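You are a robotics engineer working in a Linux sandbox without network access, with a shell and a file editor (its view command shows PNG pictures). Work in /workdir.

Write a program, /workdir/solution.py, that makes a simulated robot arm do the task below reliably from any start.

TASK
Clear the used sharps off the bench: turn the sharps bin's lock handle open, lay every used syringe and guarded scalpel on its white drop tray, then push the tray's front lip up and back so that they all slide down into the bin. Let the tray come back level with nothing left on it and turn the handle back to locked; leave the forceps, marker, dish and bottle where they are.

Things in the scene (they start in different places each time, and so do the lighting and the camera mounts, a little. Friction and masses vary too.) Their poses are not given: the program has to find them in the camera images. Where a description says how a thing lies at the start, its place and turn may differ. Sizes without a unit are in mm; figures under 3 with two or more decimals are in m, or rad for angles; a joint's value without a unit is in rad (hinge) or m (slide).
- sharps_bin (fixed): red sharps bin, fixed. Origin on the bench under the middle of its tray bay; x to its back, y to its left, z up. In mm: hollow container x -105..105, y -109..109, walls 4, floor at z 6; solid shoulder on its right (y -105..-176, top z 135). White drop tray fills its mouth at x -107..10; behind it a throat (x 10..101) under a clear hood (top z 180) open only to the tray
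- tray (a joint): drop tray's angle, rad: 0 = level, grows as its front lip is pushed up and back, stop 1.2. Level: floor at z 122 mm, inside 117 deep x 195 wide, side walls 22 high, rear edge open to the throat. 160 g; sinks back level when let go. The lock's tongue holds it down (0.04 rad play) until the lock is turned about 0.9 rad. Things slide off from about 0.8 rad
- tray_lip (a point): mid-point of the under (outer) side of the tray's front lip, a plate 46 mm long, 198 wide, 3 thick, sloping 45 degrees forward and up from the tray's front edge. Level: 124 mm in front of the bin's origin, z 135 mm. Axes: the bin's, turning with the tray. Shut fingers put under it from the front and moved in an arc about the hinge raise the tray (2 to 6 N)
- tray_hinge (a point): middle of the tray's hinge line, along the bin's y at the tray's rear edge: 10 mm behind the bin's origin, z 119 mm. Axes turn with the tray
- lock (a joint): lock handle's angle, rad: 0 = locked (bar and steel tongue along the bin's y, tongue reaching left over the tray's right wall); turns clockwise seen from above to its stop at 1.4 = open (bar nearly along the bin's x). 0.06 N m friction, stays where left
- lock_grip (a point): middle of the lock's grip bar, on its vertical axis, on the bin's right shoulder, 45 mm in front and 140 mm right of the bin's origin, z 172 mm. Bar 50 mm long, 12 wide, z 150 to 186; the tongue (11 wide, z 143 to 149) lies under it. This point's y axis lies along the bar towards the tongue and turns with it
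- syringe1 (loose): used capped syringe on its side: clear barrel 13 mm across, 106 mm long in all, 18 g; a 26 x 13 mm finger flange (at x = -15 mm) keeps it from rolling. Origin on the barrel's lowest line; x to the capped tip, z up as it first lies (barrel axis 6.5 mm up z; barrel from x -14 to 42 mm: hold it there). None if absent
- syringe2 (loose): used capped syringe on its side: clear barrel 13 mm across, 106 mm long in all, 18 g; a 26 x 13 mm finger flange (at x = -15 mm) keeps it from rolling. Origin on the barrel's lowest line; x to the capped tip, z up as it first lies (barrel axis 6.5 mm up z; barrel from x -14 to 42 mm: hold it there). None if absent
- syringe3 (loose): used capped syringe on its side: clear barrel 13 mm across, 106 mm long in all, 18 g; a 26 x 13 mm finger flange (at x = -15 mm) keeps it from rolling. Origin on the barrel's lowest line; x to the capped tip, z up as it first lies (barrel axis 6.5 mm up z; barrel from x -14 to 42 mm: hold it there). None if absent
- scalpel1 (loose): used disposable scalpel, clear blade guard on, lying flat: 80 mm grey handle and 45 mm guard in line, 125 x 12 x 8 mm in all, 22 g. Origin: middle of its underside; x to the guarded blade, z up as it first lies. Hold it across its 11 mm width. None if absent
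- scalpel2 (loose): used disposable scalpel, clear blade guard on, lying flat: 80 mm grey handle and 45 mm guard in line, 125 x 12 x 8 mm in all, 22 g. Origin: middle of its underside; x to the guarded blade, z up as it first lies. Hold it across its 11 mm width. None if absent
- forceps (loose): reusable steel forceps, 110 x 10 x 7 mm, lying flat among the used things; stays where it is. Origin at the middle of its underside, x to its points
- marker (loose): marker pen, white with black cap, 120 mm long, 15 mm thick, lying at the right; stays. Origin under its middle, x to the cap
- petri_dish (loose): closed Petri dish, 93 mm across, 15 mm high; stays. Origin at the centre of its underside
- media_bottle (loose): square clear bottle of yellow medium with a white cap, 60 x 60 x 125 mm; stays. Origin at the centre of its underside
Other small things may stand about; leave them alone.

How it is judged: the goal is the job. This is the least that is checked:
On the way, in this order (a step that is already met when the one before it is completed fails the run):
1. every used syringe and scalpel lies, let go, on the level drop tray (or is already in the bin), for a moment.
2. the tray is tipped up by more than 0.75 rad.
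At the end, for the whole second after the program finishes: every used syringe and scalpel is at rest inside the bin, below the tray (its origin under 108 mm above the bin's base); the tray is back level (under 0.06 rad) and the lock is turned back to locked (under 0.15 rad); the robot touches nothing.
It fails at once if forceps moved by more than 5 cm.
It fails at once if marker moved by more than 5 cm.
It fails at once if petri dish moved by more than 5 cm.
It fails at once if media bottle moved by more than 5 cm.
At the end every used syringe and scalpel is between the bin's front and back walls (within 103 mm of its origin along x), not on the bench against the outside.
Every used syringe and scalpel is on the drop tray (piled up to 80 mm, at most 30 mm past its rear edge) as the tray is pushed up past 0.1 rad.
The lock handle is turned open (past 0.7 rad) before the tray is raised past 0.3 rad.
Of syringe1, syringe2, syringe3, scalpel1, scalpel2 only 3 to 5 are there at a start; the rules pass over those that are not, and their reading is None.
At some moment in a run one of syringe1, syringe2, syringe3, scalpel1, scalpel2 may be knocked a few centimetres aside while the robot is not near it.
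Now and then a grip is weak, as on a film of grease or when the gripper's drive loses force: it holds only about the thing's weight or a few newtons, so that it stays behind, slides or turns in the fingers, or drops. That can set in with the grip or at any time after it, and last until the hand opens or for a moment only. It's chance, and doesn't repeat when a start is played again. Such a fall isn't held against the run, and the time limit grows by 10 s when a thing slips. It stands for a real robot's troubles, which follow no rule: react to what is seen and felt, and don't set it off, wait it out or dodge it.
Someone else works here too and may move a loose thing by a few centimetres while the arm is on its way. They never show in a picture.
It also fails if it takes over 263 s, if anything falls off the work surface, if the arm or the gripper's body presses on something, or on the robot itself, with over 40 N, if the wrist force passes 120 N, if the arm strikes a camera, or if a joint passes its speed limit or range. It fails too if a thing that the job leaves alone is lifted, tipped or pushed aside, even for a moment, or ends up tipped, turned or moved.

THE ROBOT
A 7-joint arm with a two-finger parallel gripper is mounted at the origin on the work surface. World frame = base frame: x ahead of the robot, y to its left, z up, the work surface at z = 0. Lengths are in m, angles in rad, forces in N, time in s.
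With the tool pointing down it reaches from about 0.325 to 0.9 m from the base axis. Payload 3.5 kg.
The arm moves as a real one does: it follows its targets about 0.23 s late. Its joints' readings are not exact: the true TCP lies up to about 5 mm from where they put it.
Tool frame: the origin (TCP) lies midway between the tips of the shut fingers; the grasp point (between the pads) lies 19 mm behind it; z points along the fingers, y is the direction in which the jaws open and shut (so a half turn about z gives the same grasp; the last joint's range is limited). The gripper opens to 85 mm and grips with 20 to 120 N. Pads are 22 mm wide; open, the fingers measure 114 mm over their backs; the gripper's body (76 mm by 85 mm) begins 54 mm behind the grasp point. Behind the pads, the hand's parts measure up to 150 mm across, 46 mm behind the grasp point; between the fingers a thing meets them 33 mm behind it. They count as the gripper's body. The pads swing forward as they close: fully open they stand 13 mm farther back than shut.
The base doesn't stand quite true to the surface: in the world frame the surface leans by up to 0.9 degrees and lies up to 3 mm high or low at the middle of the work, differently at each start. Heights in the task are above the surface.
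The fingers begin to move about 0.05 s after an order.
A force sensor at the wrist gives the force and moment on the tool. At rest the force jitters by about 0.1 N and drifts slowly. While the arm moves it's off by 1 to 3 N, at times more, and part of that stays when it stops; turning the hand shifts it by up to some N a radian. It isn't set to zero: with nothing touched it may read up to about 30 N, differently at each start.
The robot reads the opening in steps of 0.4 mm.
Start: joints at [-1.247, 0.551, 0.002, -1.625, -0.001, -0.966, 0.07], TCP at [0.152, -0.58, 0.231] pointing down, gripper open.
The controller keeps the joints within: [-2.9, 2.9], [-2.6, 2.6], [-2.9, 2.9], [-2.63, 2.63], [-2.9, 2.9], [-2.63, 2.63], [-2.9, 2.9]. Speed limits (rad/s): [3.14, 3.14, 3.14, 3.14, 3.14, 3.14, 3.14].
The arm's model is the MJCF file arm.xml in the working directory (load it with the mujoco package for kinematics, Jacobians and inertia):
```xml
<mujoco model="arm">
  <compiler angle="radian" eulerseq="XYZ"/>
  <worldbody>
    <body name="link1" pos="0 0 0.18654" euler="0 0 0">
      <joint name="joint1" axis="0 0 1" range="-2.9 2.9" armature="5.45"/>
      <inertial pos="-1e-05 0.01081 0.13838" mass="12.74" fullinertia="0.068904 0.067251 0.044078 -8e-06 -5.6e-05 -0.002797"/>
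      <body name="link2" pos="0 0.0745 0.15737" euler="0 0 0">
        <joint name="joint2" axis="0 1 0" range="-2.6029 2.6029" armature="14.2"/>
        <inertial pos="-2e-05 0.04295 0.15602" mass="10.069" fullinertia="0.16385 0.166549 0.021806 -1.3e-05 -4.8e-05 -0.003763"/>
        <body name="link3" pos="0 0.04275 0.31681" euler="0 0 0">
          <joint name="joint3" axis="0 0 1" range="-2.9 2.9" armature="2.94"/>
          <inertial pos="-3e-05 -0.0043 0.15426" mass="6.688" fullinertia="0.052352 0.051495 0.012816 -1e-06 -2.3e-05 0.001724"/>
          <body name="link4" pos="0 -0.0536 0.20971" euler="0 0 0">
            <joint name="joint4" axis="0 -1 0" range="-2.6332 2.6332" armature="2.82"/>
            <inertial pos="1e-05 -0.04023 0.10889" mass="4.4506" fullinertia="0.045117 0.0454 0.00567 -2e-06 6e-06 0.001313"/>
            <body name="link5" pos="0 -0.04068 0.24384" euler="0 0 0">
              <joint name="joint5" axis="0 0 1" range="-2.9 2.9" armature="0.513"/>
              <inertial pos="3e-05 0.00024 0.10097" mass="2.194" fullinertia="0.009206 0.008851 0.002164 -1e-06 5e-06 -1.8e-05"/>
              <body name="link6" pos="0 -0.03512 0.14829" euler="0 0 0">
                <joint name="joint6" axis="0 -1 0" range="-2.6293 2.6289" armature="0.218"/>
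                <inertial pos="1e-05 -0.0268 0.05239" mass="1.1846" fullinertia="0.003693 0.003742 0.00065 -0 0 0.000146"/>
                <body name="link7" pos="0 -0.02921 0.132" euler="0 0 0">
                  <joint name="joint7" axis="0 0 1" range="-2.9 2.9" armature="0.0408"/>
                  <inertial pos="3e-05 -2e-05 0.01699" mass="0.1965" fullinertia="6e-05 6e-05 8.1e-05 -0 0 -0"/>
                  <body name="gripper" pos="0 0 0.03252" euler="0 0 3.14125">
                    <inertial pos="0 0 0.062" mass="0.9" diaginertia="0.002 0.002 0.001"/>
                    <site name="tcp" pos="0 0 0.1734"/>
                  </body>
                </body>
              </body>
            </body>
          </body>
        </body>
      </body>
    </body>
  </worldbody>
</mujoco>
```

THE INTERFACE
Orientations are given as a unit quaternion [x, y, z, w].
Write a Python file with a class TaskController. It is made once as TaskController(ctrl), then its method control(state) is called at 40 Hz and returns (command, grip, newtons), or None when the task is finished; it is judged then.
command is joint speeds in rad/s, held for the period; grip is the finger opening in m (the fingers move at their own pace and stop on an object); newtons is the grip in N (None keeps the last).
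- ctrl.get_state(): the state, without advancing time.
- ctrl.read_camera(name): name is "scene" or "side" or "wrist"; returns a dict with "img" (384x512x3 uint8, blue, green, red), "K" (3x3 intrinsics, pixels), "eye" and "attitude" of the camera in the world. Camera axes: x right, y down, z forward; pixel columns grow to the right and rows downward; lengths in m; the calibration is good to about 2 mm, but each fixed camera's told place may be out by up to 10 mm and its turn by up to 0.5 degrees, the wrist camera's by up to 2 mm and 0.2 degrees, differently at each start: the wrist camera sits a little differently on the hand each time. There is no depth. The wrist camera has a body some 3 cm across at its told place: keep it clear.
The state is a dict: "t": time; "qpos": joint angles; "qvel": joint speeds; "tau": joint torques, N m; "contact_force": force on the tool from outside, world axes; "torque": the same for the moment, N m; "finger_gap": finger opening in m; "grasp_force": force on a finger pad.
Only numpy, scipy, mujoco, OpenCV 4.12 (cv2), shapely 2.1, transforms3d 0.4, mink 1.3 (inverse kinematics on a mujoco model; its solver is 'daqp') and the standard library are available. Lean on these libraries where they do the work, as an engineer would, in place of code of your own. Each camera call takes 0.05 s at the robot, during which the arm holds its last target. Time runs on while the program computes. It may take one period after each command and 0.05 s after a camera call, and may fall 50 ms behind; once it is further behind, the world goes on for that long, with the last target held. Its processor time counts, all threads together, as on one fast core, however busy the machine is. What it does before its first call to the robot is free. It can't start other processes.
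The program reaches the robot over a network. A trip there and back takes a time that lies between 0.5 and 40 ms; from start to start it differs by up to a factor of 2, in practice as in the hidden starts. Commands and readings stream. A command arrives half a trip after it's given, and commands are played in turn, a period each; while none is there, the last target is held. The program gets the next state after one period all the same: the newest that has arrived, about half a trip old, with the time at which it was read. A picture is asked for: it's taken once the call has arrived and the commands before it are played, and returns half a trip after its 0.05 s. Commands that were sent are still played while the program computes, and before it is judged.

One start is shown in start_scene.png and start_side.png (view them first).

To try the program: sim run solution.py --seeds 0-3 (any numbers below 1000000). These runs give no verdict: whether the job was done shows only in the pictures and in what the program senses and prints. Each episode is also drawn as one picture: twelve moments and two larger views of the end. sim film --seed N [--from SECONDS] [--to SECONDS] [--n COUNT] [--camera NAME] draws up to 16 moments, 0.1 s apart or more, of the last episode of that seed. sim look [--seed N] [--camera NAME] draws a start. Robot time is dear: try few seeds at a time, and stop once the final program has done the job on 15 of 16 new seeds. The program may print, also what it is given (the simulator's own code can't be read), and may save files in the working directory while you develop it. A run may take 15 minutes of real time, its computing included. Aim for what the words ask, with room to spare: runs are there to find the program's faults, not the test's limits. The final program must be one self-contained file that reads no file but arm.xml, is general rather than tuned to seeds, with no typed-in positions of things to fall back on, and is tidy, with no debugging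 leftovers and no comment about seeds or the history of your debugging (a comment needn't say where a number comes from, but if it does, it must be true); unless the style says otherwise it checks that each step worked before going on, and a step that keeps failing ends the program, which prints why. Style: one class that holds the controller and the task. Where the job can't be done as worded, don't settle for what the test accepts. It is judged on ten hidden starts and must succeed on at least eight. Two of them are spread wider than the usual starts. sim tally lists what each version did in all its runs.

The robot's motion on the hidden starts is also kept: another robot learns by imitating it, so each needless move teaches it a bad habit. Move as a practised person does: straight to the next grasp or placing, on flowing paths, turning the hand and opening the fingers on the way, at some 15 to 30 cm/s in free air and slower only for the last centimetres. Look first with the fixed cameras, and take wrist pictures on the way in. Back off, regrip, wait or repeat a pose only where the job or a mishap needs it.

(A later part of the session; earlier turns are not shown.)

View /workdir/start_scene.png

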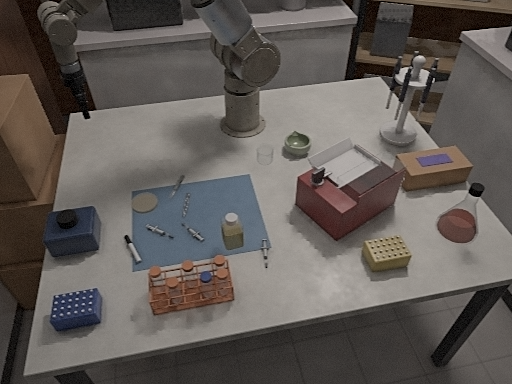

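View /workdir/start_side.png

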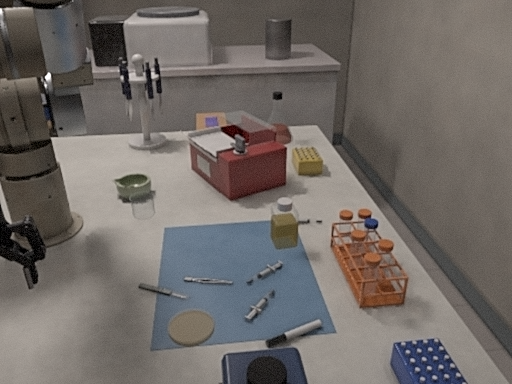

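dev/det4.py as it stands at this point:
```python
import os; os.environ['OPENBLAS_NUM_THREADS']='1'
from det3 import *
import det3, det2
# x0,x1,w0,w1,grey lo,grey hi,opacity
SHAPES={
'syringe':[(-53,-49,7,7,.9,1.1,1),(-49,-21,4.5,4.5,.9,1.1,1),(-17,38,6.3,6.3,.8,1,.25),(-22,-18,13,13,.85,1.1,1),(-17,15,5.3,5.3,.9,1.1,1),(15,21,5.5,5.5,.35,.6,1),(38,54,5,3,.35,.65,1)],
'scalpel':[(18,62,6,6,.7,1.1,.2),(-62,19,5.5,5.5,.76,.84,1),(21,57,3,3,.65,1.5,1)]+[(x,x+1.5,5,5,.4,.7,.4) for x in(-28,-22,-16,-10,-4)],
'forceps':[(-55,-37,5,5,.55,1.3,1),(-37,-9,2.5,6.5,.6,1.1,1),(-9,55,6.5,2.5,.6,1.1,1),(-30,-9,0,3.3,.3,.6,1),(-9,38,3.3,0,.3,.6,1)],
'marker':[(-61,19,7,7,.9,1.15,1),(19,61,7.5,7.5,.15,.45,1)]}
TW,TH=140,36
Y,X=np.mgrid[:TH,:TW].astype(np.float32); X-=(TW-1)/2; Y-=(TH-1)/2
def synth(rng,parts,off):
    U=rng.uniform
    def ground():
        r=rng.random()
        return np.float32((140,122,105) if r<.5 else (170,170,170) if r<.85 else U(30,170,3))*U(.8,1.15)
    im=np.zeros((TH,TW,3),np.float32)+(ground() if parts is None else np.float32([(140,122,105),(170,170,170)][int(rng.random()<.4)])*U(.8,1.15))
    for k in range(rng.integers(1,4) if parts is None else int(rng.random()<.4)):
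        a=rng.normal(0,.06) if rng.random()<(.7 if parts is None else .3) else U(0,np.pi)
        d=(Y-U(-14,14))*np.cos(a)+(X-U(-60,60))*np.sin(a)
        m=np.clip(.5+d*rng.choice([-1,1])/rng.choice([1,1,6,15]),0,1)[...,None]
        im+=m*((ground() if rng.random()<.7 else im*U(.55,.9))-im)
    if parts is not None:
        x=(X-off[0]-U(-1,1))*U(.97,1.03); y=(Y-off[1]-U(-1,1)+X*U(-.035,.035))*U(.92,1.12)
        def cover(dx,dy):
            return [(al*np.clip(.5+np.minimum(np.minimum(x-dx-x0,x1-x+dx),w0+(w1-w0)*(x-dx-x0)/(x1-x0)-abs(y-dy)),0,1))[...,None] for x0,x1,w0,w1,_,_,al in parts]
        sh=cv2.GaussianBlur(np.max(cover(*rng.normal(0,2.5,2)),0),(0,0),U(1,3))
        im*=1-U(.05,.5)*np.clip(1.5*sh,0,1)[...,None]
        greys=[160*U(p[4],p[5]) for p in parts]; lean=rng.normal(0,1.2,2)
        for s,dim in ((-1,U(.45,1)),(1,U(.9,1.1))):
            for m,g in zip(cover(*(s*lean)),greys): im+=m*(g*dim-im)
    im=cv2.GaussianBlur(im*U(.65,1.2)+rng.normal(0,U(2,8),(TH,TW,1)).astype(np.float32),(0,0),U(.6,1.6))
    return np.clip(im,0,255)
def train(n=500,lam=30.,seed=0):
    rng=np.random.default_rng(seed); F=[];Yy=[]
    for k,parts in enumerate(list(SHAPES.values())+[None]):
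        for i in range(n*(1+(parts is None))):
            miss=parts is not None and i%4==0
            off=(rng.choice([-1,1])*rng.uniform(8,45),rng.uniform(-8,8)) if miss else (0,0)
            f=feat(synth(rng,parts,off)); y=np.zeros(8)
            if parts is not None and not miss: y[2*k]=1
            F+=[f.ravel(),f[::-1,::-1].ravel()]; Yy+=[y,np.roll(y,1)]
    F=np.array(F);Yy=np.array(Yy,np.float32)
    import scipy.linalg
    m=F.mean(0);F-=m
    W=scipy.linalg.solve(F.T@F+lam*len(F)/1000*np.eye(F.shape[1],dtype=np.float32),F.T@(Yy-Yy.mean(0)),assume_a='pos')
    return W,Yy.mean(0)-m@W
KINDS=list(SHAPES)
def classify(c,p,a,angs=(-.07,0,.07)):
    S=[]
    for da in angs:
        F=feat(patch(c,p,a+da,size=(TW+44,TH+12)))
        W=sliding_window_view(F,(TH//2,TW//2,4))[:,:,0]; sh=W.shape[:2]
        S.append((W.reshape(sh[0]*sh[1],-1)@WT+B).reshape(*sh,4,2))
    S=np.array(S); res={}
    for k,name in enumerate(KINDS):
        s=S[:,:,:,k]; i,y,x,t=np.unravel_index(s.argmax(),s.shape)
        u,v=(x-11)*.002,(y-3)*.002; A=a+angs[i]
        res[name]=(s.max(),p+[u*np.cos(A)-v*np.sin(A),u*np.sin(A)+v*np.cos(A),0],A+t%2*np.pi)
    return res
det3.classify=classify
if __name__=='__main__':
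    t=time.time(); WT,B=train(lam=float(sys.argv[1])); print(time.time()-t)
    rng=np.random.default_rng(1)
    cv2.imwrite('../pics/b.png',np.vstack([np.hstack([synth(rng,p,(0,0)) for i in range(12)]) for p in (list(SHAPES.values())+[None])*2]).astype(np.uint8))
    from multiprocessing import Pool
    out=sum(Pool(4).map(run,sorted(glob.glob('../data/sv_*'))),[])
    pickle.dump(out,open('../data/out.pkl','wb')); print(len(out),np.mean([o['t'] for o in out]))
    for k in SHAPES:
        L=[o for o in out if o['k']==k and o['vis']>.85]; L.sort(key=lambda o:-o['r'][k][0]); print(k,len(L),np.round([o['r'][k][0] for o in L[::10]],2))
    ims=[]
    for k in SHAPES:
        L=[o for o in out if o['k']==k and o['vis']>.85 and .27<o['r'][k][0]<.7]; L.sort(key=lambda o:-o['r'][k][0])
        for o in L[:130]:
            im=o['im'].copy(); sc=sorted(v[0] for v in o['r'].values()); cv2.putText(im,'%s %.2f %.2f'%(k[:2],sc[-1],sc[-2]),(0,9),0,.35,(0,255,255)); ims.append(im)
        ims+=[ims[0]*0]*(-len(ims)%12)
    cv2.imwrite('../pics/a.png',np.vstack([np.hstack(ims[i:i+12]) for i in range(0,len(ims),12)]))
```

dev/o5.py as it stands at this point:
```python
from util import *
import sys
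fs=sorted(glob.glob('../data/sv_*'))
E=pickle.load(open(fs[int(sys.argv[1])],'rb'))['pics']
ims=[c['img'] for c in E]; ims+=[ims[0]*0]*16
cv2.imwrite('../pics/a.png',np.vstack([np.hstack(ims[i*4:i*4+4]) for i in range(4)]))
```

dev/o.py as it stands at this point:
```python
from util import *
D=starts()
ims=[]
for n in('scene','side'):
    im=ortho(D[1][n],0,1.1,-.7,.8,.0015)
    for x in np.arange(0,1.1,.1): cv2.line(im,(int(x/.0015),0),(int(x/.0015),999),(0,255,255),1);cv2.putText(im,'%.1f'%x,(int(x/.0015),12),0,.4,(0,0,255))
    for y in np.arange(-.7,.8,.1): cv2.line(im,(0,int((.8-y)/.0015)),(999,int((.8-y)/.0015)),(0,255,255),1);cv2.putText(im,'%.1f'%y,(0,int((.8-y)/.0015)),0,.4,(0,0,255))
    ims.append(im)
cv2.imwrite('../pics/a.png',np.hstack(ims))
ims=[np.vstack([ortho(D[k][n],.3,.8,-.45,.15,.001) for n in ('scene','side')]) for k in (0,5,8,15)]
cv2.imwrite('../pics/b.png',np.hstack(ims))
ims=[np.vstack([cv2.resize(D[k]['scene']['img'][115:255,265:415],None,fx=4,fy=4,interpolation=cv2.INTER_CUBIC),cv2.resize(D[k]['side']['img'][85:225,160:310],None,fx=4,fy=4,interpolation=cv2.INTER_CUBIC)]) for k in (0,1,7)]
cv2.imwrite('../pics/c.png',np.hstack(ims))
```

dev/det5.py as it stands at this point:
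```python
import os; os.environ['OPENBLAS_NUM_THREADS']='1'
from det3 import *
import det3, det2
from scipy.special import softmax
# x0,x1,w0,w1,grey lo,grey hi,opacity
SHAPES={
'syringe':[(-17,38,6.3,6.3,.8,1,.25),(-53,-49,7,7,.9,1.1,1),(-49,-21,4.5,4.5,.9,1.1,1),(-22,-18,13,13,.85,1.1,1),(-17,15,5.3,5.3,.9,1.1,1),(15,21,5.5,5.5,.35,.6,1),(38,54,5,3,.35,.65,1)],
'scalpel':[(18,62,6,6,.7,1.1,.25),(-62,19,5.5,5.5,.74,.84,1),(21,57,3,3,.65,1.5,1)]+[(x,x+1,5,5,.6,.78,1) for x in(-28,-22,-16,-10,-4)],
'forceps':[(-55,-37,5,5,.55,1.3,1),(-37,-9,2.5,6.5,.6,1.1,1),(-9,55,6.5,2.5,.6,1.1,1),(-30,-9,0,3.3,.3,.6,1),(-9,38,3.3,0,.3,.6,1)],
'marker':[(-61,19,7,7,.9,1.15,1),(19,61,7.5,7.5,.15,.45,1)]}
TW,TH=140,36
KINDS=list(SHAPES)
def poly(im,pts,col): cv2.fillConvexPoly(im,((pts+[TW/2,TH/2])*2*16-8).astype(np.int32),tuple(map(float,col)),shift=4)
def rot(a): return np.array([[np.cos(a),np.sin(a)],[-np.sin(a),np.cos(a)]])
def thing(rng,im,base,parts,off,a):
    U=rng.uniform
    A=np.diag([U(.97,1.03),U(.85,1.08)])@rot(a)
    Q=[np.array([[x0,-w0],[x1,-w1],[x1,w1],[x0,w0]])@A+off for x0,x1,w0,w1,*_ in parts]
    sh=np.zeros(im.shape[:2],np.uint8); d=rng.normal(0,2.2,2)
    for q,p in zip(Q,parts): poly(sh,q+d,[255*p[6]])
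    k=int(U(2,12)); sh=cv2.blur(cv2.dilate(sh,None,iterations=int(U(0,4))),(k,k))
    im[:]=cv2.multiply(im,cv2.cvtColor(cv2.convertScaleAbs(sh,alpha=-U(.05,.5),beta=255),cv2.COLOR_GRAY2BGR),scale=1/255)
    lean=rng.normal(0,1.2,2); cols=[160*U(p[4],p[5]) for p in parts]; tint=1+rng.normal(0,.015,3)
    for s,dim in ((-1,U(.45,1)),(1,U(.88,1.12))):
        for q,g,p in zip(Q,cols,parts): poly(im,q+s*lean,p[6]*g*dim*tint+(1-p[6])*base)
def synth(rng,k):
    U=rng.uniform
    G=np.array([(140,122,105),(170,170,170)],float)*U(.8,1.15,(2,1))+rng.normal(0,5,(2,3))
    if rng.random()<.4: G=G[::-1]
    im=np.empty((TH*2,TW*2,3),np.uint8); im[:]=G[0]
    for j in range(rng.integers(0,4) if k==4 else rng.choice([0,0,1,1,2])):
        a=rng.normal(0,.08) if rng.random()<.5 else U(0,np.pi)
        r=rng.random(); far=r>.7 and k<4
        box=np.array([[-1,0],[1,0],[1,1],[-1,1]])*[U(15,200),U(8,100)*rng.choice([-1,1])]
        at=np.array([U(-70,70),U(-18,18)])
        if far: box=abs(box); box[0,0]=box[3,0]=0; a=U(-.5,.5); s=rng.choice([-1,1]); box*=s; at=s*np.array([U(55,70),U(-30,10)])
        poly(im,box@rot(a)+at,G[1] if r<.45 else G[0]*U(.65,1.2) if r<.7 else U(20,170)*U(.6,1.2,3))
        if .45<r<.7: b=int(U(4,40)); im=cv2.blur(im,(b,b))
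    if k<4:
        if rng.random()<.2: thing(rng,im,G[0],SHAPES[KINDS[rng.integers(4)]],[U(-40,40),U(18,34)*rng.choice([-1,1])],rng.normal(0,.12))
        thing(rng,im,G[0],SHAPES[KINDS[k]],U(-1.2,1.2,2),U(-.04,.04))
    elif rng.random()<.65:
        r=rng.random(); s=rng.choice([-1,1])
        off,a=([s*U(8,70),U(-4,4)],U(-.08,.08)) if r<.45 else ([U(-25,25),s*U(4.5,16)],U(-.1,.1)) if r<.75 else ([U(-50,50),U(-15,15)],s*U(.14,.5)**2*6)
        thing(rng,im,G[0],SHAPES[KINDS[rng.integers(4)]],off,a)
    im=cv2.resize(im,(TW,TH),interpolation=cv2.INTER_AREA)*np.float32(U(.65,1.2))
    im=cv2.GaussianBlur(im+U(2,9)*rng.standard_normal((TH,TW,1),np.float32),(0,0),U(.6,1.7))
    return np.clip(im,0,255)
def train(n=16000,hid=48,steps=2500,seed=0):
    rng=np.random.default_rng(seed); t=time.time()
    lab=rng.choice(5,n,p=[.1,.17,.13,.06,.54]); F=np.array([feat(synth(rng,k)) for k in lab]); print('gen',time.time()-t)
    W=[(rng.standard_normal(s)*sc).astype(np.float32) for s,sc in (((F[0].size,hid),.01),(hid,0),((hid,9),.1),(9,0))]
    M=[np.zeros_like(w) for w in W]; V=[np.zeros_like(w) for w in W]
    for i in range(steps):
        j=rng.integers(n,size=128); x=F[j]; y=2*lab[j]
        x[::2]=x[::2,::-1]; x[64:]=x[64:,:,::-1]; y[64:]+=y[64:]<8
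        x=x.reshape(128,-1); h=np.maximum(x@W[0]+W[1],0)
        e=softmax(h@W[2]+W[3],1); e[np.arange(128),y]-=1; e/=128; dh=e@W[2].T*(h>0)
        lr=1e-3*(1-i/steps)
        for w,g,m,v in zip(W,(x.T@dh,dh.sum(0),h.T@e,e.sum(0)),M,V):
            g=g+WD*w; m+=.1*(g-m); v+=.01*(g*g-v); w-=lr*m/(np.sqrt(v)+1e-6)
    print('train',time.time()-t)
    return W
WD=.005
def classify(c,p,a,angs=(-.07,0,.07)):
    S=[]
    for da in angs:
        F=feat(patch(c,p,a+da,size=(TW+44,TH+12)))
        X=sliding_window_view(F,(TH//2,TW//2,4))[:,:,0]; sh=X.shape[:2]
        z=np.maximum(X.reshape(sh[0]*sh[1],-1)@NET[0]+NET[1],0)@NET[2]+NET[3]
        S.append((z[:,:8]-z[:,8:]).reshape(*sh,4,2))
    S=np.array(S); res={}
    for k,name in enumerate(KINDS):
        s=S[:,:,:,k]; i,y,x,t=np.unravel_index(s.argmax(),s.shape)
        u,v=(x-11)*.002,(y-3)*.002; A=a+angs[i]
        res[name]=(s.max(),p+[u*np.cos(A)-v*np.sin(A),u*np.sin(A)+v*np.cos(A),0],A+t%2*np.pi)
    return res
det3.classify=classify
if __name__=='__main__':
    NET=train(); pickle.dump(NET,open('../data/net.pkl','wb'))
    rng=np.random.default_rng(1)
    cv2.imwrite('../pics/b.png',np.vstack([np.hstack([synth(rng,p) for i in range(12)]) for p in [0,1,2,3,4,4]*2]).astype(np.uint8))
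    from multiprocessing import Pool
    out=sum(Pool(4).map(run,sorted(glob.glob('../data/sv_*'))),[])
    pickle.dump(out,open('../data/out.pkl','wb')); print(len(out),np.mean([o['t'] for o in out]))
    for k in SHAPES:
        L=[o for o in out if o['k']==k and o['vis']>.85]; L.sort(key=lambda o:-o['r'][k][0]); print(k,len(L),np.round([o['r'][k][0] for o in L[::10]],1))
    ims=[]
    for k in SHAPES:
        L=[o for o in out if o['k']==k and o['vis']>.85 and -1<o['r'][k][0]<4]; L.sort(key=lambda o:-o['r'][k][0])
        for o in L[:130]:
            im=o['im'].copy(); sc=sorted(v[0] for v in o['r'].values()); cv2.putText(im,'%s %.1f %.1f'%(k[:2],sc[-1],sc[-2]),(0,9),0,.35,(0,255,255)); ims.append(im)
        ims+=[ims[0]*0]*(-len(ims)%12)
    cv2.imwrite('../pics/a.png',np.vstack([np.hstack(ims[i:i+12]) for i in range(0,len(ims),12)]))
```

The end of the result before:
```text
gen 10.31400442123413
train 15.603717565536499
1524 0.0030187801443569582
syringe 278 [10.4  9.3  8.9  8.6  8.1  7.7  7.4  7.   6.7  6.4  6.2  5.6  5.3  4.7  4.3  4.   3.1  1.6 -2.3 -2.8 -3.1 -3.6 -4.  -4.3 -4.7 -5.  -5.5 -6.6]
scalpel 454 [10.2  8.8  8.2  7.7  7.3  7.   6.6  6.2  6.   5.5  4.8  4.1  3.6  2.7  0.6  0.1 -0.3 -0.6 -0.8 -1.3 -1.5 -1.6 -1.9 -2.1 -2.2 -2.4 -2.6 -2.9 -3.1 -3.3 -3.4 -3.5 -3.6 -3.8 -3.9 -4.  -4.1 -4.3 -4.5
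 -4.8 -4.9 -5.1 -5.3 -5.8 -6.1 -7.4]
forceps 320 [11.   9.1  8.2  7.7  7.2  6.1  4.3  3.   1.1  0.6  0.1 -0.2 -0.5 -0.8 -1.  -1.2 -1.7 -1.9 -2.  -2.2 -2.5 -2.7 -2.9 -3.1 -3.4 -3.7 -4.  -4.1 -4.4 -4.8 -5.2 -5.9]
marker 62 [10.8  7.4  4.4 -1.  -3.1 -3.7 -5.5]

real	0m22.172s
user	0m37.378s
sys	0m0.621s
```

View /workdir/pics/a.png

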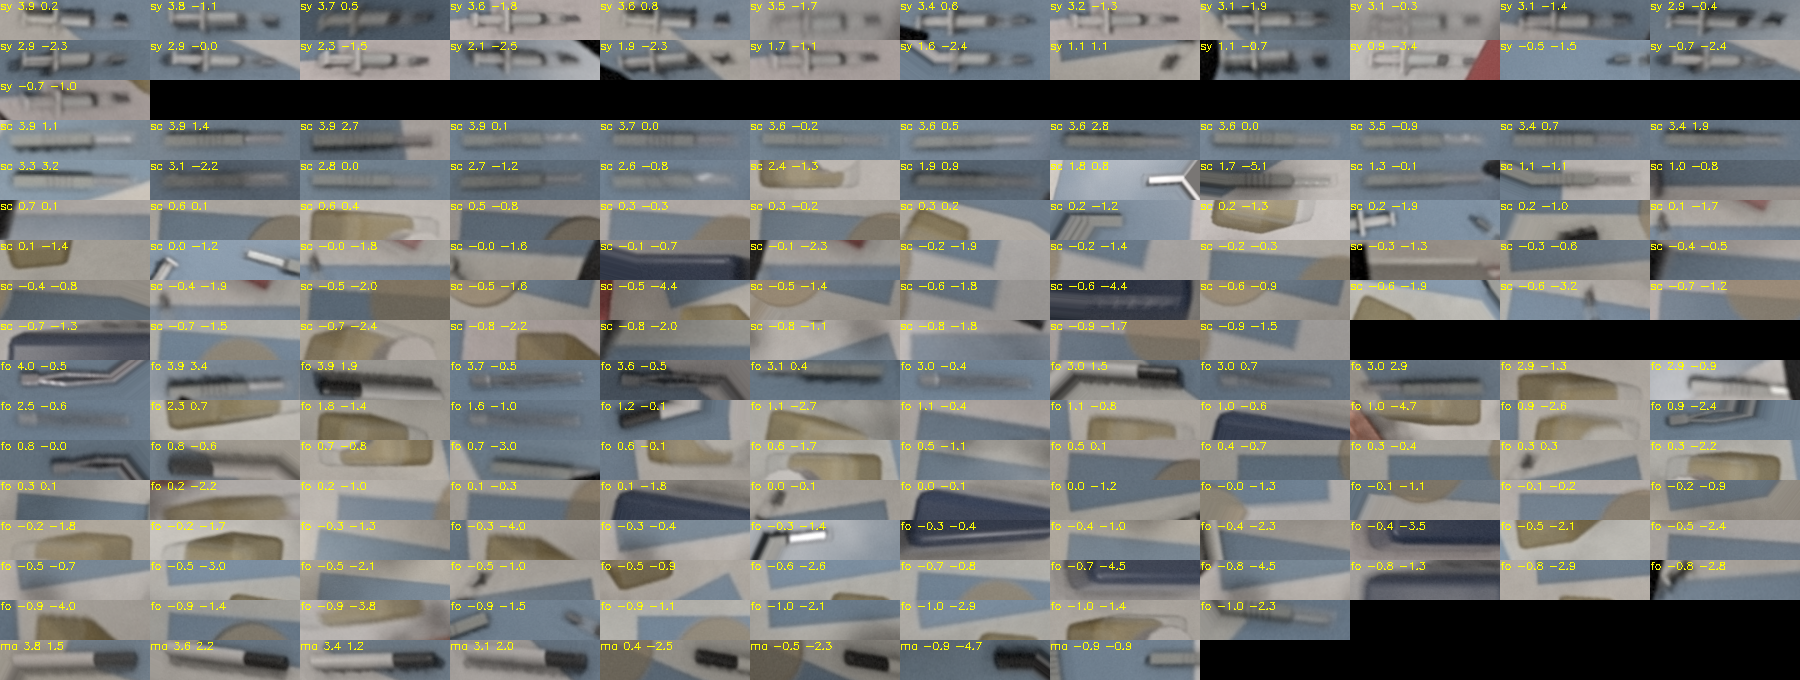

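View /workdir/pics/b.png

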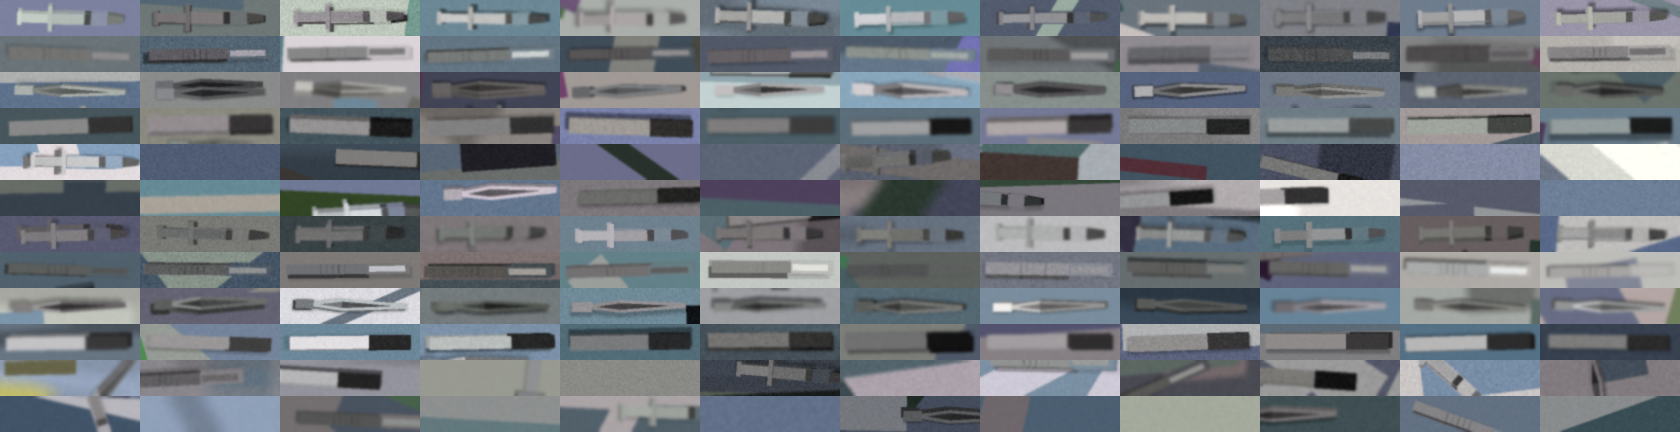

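```bash
cd /workdir/dev; cat > lab.py <<'E'
from det5 import *
out=pickle.load(open('../data/out.pkl','rb'))
GT={}; rows=[]
for f in sorted({o['f'] for o in out}):
    T=[]
    for o in sorted([o for o in out if o['f']==f and o['vis']>.85],key=lambda o:-o['r'][o['k']][0]):
        s,p,a=o['r'][o['k']]
        if s<2: break
        for t in T:
            if np.linalg.norm(t['p']-p)<.04: t['n']+=1; break
        else: T.append(dict(k=o['k'],p=p,a=a,n=1,s=s,im=o['im']))
    T.sort(key=lambda t:t['k'])
    ims=[]
    for t in T:
        im=t['im'].copy(); cv2.putText(im,'%s %.1f n%d'%(t['k'][:2],t['s'],t['n']),(0,9),0,.35,(0,255,255)); ims.append(im)
    rows.append(np.hstack((ims+[im*0]*9)[:9])); GT[f]=[t for t in T if t['n']>1 or t['s']>3]
    print(f[-10:],[(t['k'][:2],*t['p'][:2].round(2).tolist()) for t in GT[f]])
pickle.dump(GT,open('../data/gt.pkl','wb'))
cv2.imwrite('../pics/a.png',cv2.resize(np.vstack(rows),None,fx=1.4,fy=1.4))
rows=[]
for f in sorted(GT):
    E=pickle.load(open(f,'rb'))['pics']
    w=np.median(E[2]['img'][100:230,150:400].reshape(-1,3),0); w/=w.mean()
    ims=[]
    for i,reg in ((5,(.3,.6,-.58,-.36)),(8,(.6,.9,-.2,.04))):
        im=np.clip(ortho(E[i],*reg,.002,.02)/w,0,255).astype(np.uint8)[:110,:150]
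        hsv=cv2.cvtColor(cv2.blur(im,(3,3)),cv2.COLOR_BGR2HSV)
        ims+=[im,cv2.applyColorMap(cv2.multiply(hsv[...,1],2),cv2.COLORMAP_JET),cv2.applyColorMap(cv2.multiply(hsv[...,0],6),cv2.COLORMAP_JET)]
    rows.append(np.hstack(ims))
cv2.imwrite('../pics/b.png',np.hstack([np.vstack(rows[:8]),np.vstack(rows[8:])]))
E
python lab.py
```

View /workdir/pics/a.png

View /workdir/pics/b.png

```text
1.4548.pkl [('fo', 0.59, -0.19), ('fo', 0.6, -0.5), ('sc', 0.47, -0.12), ('sy', 0.47, -0.27), ('sy', 0.41, -0.38), ('sy', 0.62, -0.28)]
1.4568.pkl [('fo', 0.42, -0.35), ('ma', 0.61, -0.41), ('sc', 0.42, -0.17), ('sy', 0.54, -0.31), ('sy', 0.36, -0.24)]
1.4642.pkl [('fo', 0.41, -0.12), ('ma', 0.64, -0.46), ('sc', 0.47, -0.22), ('sc', 0.66, -0.22), ('sy', 0.34, -0.31), ('sy', 0.59, -0.25), ('sy', 0.59, -0.08)]
1.4668.pkl [('fo', 0.43, -0.3), ('ma', 0.62, -0.45), ('sc', 0.64, -0.15), ('sc', 0.53, -0.11), ('sy', 0.53, -0.28), ('sy', 0.49, 0.0)]
1.4692.pkl [('fo', 0.62, -0.27), ('ma', 0.63, -0.49), ('sc', 0.48, -0.19), ('sc', 0.65, -0.13), ('sy', 0.48, -0.33)]
1.4717.pkl [('fo', 0.59, -0.32), ('fo', 0.62, -0.46), ('sc', 0.41, -0.31), ('sc', 0.36, -0.23), ('sy', 0.5, -0.25), ('sy', 0.49, -0.11), ('sy', 0.6, -0.05)]
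1.4775.pkl [('fo', 0.44, -0.31), ('ma', 0.64, -0.47), ('sc', 0.5, -0.2), ('sc', 0.54, -0.09), ('sy', 0.63, -0.13), ('sy', 0.34, -0.33), ('sy', 0.53, -0.35)]
1.4793.pkl [('fo', 0.58, -0.33), ('ma', 0.62, -0.46), ('sc', 0.53, -0.11), ('sc', 0.51, -0.21), ('sy', 0.37, -0.37)]
1.4828.pkl [('fo', 0.58, -0.36), ('ma', 0.61, -0.43), ('sc', 0.42, -0.1), ('sc', 0.58, -0.06), ('sy', 0.4, -0.26), ('sy', 0.59, -0.27), ('sy', 0.36, -0.36)]
1.4829.pkl [('fo', 0.63, -0.15), ('ma', 0.58, -0.43), ('sc', 0.53, -0.16), ('sc', 0.35, -0.24), ('sy', 0.57, -0.32), ('sy', 0.44, -0.32), ('sy', 0.53, -0.05)]
1.4842.pkl [('fo', 0.63, -0.31), ('fo', 0.62, -0.43), ('sc', 0.59, -0.02), ('sc', 0.6, -0.18), ('sy', 0.42, -0.09), ('sy', 0.42, -0.22), ('sy', 0.41, -0.39)]
1.4846.pkl [('fo', 0.59, -0.15), ('ma', 0.66, -0.47), ('sc', 0.63, -0.31), ('sc', 0.4, -0.19), ('sy', 0.56, -0.23), ('sy', 0.5, -0.07), ('sy', 0.36, -0.24)]
1.4862.pkl [('fo', 0.56, -0.46), ('sc', 0.48, -0.37), ('sc', 0.37, -0.2), ('sy', 0.64, -0.14), ('sy', 0.52, -0.13), ('sy', 0.53, -0.25)]
1.4940.pkl [('fo', 0.6, -0.31), ('ma', 0.61, -0.46), ('sc', 0.48, -0.31), ('sc', 0.45, -0.18), ('sy', 0.71, -0.03)]
1.5004.pkl [('fo', 0.57, -0.13), ('ma', 0.65, -0.49), ('sc', 0.58, -0.22), ('sc', 0.54, -0.02), ('sy', 0.4, -0.19), ('sy', 0.41, -0.43), ('sy', 0.65, -0.22)]
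1.5099.pkl [('fo', 0.61, -0.2), ('ma', 0.57, -0.5), ('sc', 0.42, -0.33), ('sc', 0.49, -0.15), ('sy', 0.34, -0.32), ('sy', 0.48, -0.0)]
```

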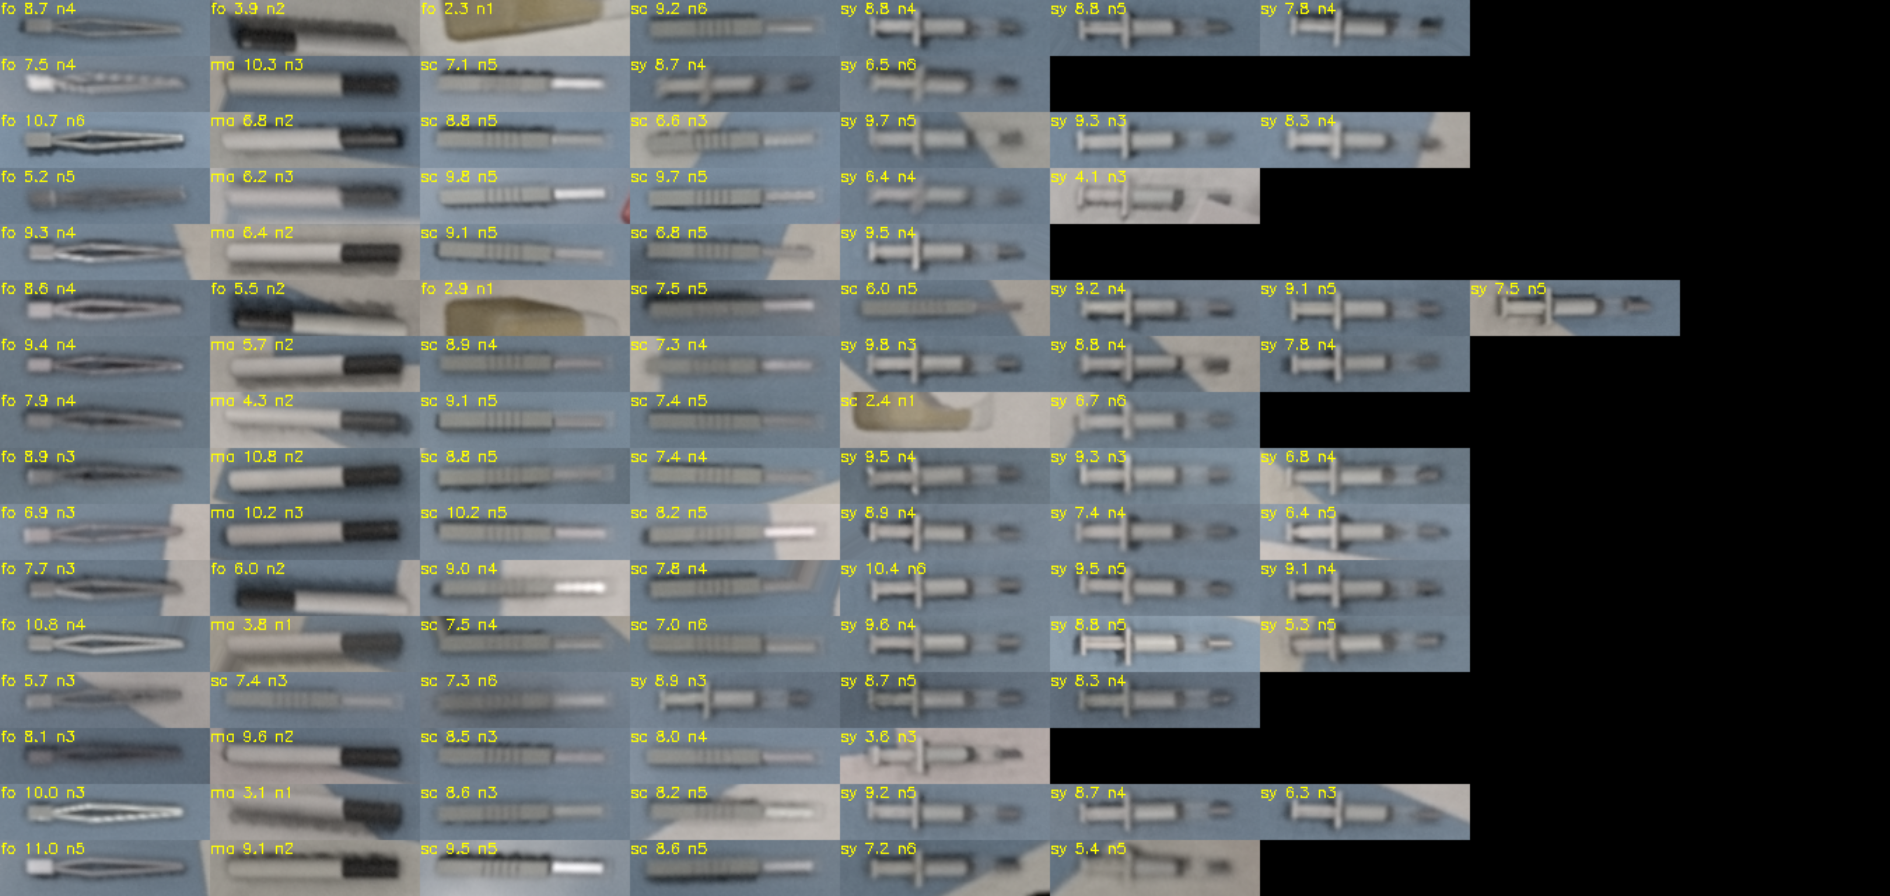

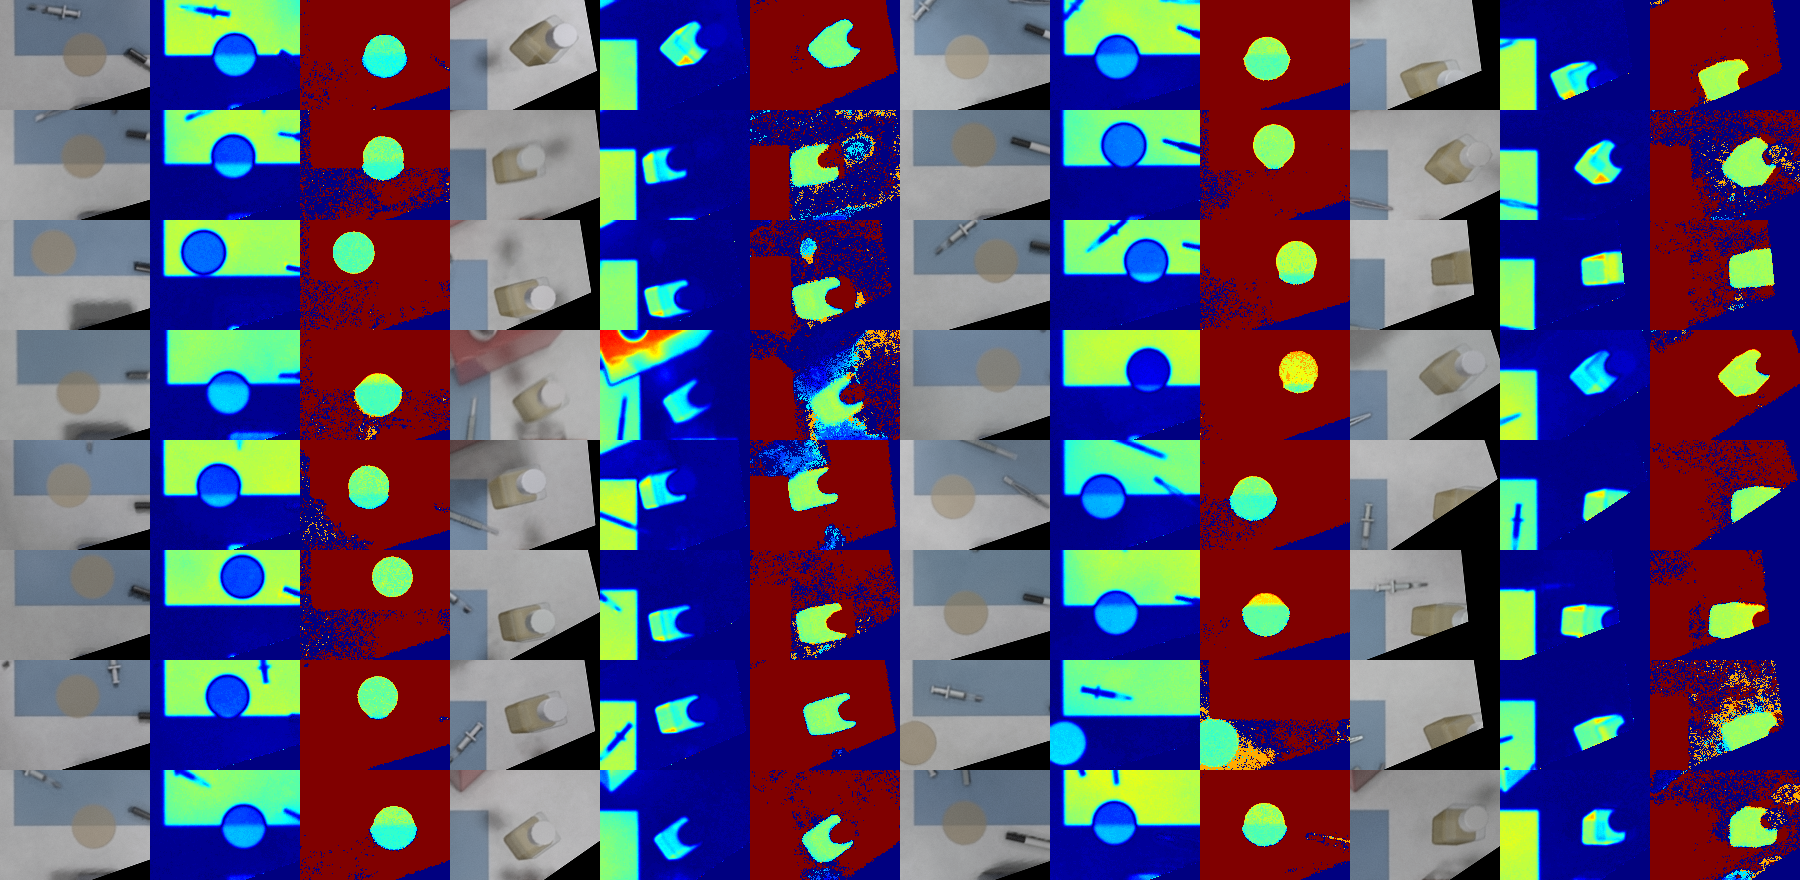

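```bash
cd /workdir/dev; cat > ev.py <<'E'
import det5, det3, det2
from det5 import *
GT=pickle.load(open('../data/gt.pkl','rb'))
for f in GT:
    for t in GT[f]:
        if t['k']=='forceps' and t['p'][1]<-.42 and not f.endswith('4862.pkl'): t['k']='marker'
def build():
    D=[]
    for f in GT:
        E,b=load(f)
        for c in E[:2]+E[3:]:
            ok=det2.usable(c,b);C,d=cands(c,ok); kept=[]
            for p,a,s in C:
                if s<.3: break
                if any(np.linalg.norm(p-q)<.03 for q in kept): continue
                kept.append(p); D.append((f,c,ok,p,a,s))
    return D
def evaluate(D):
    R={}
    for f,c,ok,p,a,s in D:
        r=det5.classify(c,p,a); k=max(r,key=lambda k:r[k][0]); sc,q,A=r[k]
        if patch(c,q,A,ok,size=(110,12)).mean()<.9: continue
        t=min(GT[f],key=lambda t:np.linalg.norm(t['p']-q)); near=np.linalg.norm(t['p']-q)<.04 and abs(np.sin(t['a']-A))<.2
        sharp=lambda k:k[0]=='s'
        o=R.setdefault(c['name'],dict(best={},fp=[],wrong=[]))
        if near:
            key=(id(c),id(t))
            if sc>o['best'].get(key,(-99,))[0]: o['best'][key]=(sc,k,t['k'],r[t['k']][0])
        elif sharp(k): o['fp'].append(sc)
    for n,o in R.items():
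        B=list(o['best'].values())
        for k in ('syringe','scalpel','forceps','marker'):
            v=np.sort([b[3] for b in B if b[2]==k]); print('  ',n,k,len(v),v[:5].round(1),np.percentile(v,[10,50]).round(1),'wrong',[(b[1][:2],round(float(b[0]),1),round(float(b[3]),1)) for b in B if b[2]==k and b[1]!=k and b[0]>1][:8])
        print('  ',n,'FP',np.sort(o['fp'])[::-1][:8].round(1))
if __name__=='__main__':
    D=build(); det5.NET=pickle.load(open('../data/net.pkl','rb')); evaluate(D)
    import inspect
    src=inspect.getsource(det5.thing)
    src=src.replace("rng.normal(0,2.2,2)","rng.normal(0,2.8,2)").replace("-U(.05,.5)","-U(.05,.6)").replace("U(.88,1.12)","U(.88,1.22)").replace("rng.normal(0,1.2,2)","rng.normal(0,1.5,2)")
    exec(src,det5.__dict__)
    src=inspect.getsource(det5.synth).replace("(0,0),U(.6,1.7))","(0,0),sigmaX=U(.6,2.2),sigmaY=U(.6,1.9))")
    exec(src,det5.__dict__)
    for n,h,st,wd in ((16000,48,2500,.005),(32000,64,5000,.003),(32000,64,5000,.001)):
        det5.WD=wd; print(n,h,st,wd); det5.NET=det5.train(n,h,st); evaluate(D)
E
python ev.py
```

```text
   scene syringe 36 [-4.4 -3.5 -1.8 -1.3 -0.9] [-1.1  1. ] wrong []
   scene scalpel 29 [-3.  -2.8 -2.6 -2.4 -2.3] [-2.4 -0.9] wrong [('fo', 1.6, 0.3), ('fo', 1.2, -1.4), ('fo', 1.0, -0.5), ('fo', 5.4, -0.7), ('fo', 1.6, -2.3), ('fo', 1.4, -2.4), ('fo', 1.4, 0.1), ('fo', 1.2, 0.8)]
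   scene forceps 16 [-2.7 -2.7 -2.3 -1.5  0.7] [-2.5  1.9] wrong []
   scene marker 14 [1.  1.6 2.8 3.1 3.7] [2.  4.7] wrong []
   scene FP [3.4 2.7 2.2 2.  2.  1.8 1.7 1.4]
   side syringe 39 [-6.3 -4.3 -3.9 -2.9 -2.9] [-2.9  0.4] wrong []
   side scalpel 30 [-3.  -2.7 -1.9 -1.8 -1.6] [-1.8 -0.1] wrong [('fo', 1.5, 1.3), ('fo', 1.0, -0.7), ('fo', 2.6, 0.9), ('fo', 3.2, -1.0), ('fo', 2.9, 2.3), ('fo', 6.1, -1.2), ('fo', 3.1, -1.9), ('fo', 4.2, -1.1)]
   side forceps 16 [-6.1 -3.2 -2.4 -1.9 -1.5] [-2.8  0.8] wrong []
   side marker 14 [-5.9 -5.8 -1.5 -1.3 -1. ] [-4.5  1.6] wrong [('sc', 2.4, 2.0), ('fo', 1.7, -1.3)]
   side FP [ 2.1  2.   0.8  0.7  0.6  0.5  0.1 -0.1]
   wrist syringe 178 [-6.5 -5.9 -3.2 -2.3 -0.7] [3.1 6.5] wrong []
   wrist scalpel 141 [-4.4 -3.4 -3.  -0.9  0.4] [3.3 6.2] wrong [('fo', 3.1, 0.4), ('fo', 3.0, 2.9), ('fo', 4.4, 3.1), ('fo', 3.9, 3.4), ('fo', 4.3, 2.8), ('fo', 2.9, -0.9)]
   wrist forceps 63 [0.9 1.6 2.5 3.  3. ] [3.9 7.6] wrong []
   wrist marker 32 [-0.6  1.5  1.7  3.   3.1] [3.  5.8] wrong [('fo', 3.9, 1.7), ('fo', 3.0, 1.5), ('fo', 4.9, 3.0), ('fo', 5.5, 4.4), ('fo', 6.0, 5.6)]
   wrist FP [2.4 1.8 1.1 1.  0.7 0.6 0.6 0.5]
16000 48 2500 0.005
gen 9.391826152801514
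train 14.049370288848877
   scene syringe 36 [-4.2 -3.6 -0.1  0.2  0.4] [0.3 2.8] wrong []
   scene scalpel 29 [-4.1 -2.  -1.8 -1.6 -1.6] [-1.7  0.7] wrong [('fo', 2.7, 2.7), ('fo', 1.4, 0.6), ('fo', 1.0, 0.7), ('fo', 4.1, -0.9), ('fo', 1.3, 1.1), ('fo', 1.3, 0.2)]
   scene forceps 16 [-1.9 -1.  -0.5  0.1  2.6] [-0.7  3.3] wrong [('sy', 1.3, 0.1)]
   scene marker 14 [2.4 2.7 3.3 3.5 3.8] [2.9 4.4] wrong [('sc', 5.0, 4.5), ('sc', 3.1, 2.4)]
   scene FP [4.4 4.3 3.6 3.1 3.  2.  1.8 1.6]
   side syringe 38 [-4.1 -3.8 -2.9 -1.9 -1.4] [-1.5  1.3] wrong []
   side scalpel 30 [-2.1 -1.5 -1.4 -1.2 -0.9] [-1.2  0.8] wrong [('fo', 1.8, -0.6), ('fo', 3.9, 3.2), ('fo', 3.1, 0.3), ('fo', 3.1, 2.6), ('fo', 5.5, -0.1), ('fo', 2.3, -1.5), ('fo', 5.4, 0.1), ('fo', 1.8, -0.5)]
   side forceps 16 [-5.7 -1.1 -0.8 -0.6 -0.3] [-0.9  2.6] wrong []
   side marker 14 [-7.3 -6.2 -1.  -0.1  0.4] [-4.7  1.7] wrong [('fo', 1.4, 0.4), ('sc', 2.2, 1.9), ('fo', 3.4, 1.6), ('fo', 4.1, -0.1), ('fo', 2.3, 0.9), ('sc', 1.8, -1.0)]
   side FP [ 1.7  0.8  0.5  0.5  0.4 -0.2 -0.5 -0.6]
   wrist syringe 179 [-7.3 -4.9 -4.1 -2.2 -0.9] [4.5 6.9] wrong []
   wrist scalpel 138 [-3.8 -2.1  0.5  2.6  2.7] [4.  6.3] wrong []
   wrist forceps 62 [2.1 2.8 3.5 3.7 4.2] [5.2 7.7] wrong []
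   wrist marker 32 [1.4 2.5 3.3 3.7 3.9] [3.7 5.4] wrong [('fo', 4.8, 4.2), ('fo', 3.7, 2.5), ('sc', 4.3, 3.3), ('fo', 6.2, 4.1), ('fo', 6.0, 4.4), ('fo', 4.8, 3.9), ('fo', 6.0, 4.6), ('fo', 6.7, 5.4)]
   wrist FP [3.8 2.8 2.2 1.6 1.5 0.9 0.8 0.7]
32000 64 5000 0.003
gen 18.278031587600708
train 30.44917917251587
   scene syringe 36 [-4.3 -3.1 -1.5  0.4  0.7] [0.6 3.8] wrong []
   scene scalpel 30 [-3.7 -1.6 -1.5 -1.5 -0.9] [-1.5  1.9] wrong [('fo', 2.8, 2.3), ('fo', 1.7, 0.3), ('fo', 4.1, -0.3)]
   scene forceps 16 [-2.1 -0.7 -0.7 -0.3  0.6] [-0.7  2.9] wrong [('sy', 1.2, -0.3)]
   scene marker 14 [3.3 3.8 4.4 4.4 4.4] [4. 5.] wrong []
   scene FP [5.2 5.1 4.5 3.6 3.3 3.  2.3 2.1]
   side syringe 38 [-3.9 -2.3 -2.3 -1.5 -1. ] [-1.2  1.6] wrong []
   side scalpel 30 [-2.1 -1.5 -1.4 -1.3 -1. ] [-1.3  1.3] wrong [('fo', 1.4, -0.0), ('fo', 3.0, -1.0), ('fo', 5.8, 0.7), ('fo', 3.1, -1.4), ('fo', 4.2, 0.4), ('fo', 2.4, 0.0), ('fo', 1.7, 0.4), ('fo', 6.1, 1.3)]
   side forceps 16 [-5.5 -3.  -0.4 -0.2  0.6] [-1.7  2.6] wrong []
   side marker 14 [-6.3 -4.5 -0.7 -0.2  1.1] [-3.4  1.9] wrong [('fo', 1.2, 1.1), ('fo', 2.1, 2.0), ('fo', 5.0, -0.2), ('sc', 2.1, 1.1), ('sc', 1.1, -0.7)]
   side FP [ 3.1  1.1 -0.1 -0.2 -0.4 -0.6 -0.8 -0.8]
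   wrist syringe 178 [-4.3 -3.5 -3.4 -2.3 -0.6] [5.1 7.5] wrong []
   wrist scalpel 141 [-3.2 -2.8 -0.1  2.   2.2] [4.1 6.9] wrong [('fo', 5.2, 4.8)]
   wrist forceps 62 [1.7 2.6 3.5 3.7 4.2] [5.1 7.6] wrong []
   wrist marker 33 [-11.7   2.2   3.1   3.8   4.1] [3.8 6. ] wrong [('fo', 5.8, 3.8), ('fo', 5.3, 3.1), ('fo', 6.9, 4.4), ('fo', 6.7, 4.1), ('fo', 4.3, 4.3), ('fo', 6.8, 4.1), ('fo', 7.6, 4.9), ('fo', 3.4, 2.2)]
   wrist FP [2.3 1.7 0.7 0.7 0.5 0.5 0.4 0.4]
32000 64 5000 0.001
gen 20.4941565990448
train 33.18388366699219
   scene syringe 36 [-4.5 -3.1 -1.7  0.6  1.1] [0.9 4.9] wrong []
   scene scalpel 29 [-3.4 -2.8 -2.  -1.1 -0.9] [-1.3  2.7] wrong [('fo', 3.4, 2.8), ('fo', 1.7, 1.6), ('fo', 2.4, 1.5), ('fo', 5.3, 0.1), ('fo', 1.1, -1.1)]
   scene forceps 16 [-2.2 -1.3 -0.7  0.   0.5] [-1.   3.2] wrong [('sy', 1.8, -0.7)]
   scene marker 14 [3.7 4.9 5.1 5.1 5.3] [4.9 5.9] wrong [('sc', 4.9, 4.9)]
   scene FP [7.6 7.3 5.8 4.4 4.  3.6 2.6 2.4]
   side syringe 38 [-3.9 -2.6 -2.4 -1.3 -0.5] [-0.7  2.2] wrong [('fo', 1.6, 0.2)]
   side scalpel 30 [-1.7 -0.9 -0.9 -0.6 -0.5] [-0.6  2.1] wrong [('fo', 1.9, 0.8), ('fo', 4.2, -0.9), ('fo', 7.5, 1.8), ('fo', 3.8, -1.7), ('fo', 4.5, 1.3), ('fo', 2.5, 1.4), ('fo', 2.3, 0.8), ('fo', 7.1, 2.1)]
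   side forceps 16 [-5.4 -3.  -0.   0.4  0.9] [-1.5  3.5] wrong []
   side marker 14 [-7.  -4.2 -0.6 -0.5  1.4] [-3.1  2.8] wrong [('fo', 6.8, -0.5), ('sc', 3.0, 1.5), ('sc', 1.7, -0.6)]
   side FP [ 3.2  1.2  0.1 -0.2 -0.3 -0.5 -1.  -1.1]
   wrist syringe 178 [-4.3 -3.9 -2.7 -2.1 -0.3] [6.1 9. ] wrong []
   wrist scalpel 139 [-5.5 -3.9 -3.6  1.9  2.7] [4.6 7.5] wrong []
   wrist forceps 62 [2.1 2.8 4.2 4.2 5.5] [5.9 8.8] wrong []
   wrist marker 33 [-12.4   2.2   3.7   4.    4.5] [4.1 7.1] wrong [('fo', 6.6, 4.0), ('fo', 5.0, 3.7), ('fo', 7.2, 5.9), ('fo', 6.9, 5.5), ('fo', 6.7, 5.6), ('fo', 7.3, 6.7), ('fo', 3.7, 2.2)]
   wrist FP [ 3.   2.1  0.9  0.9  0.7  0.4 -0.1 -0.1]
```

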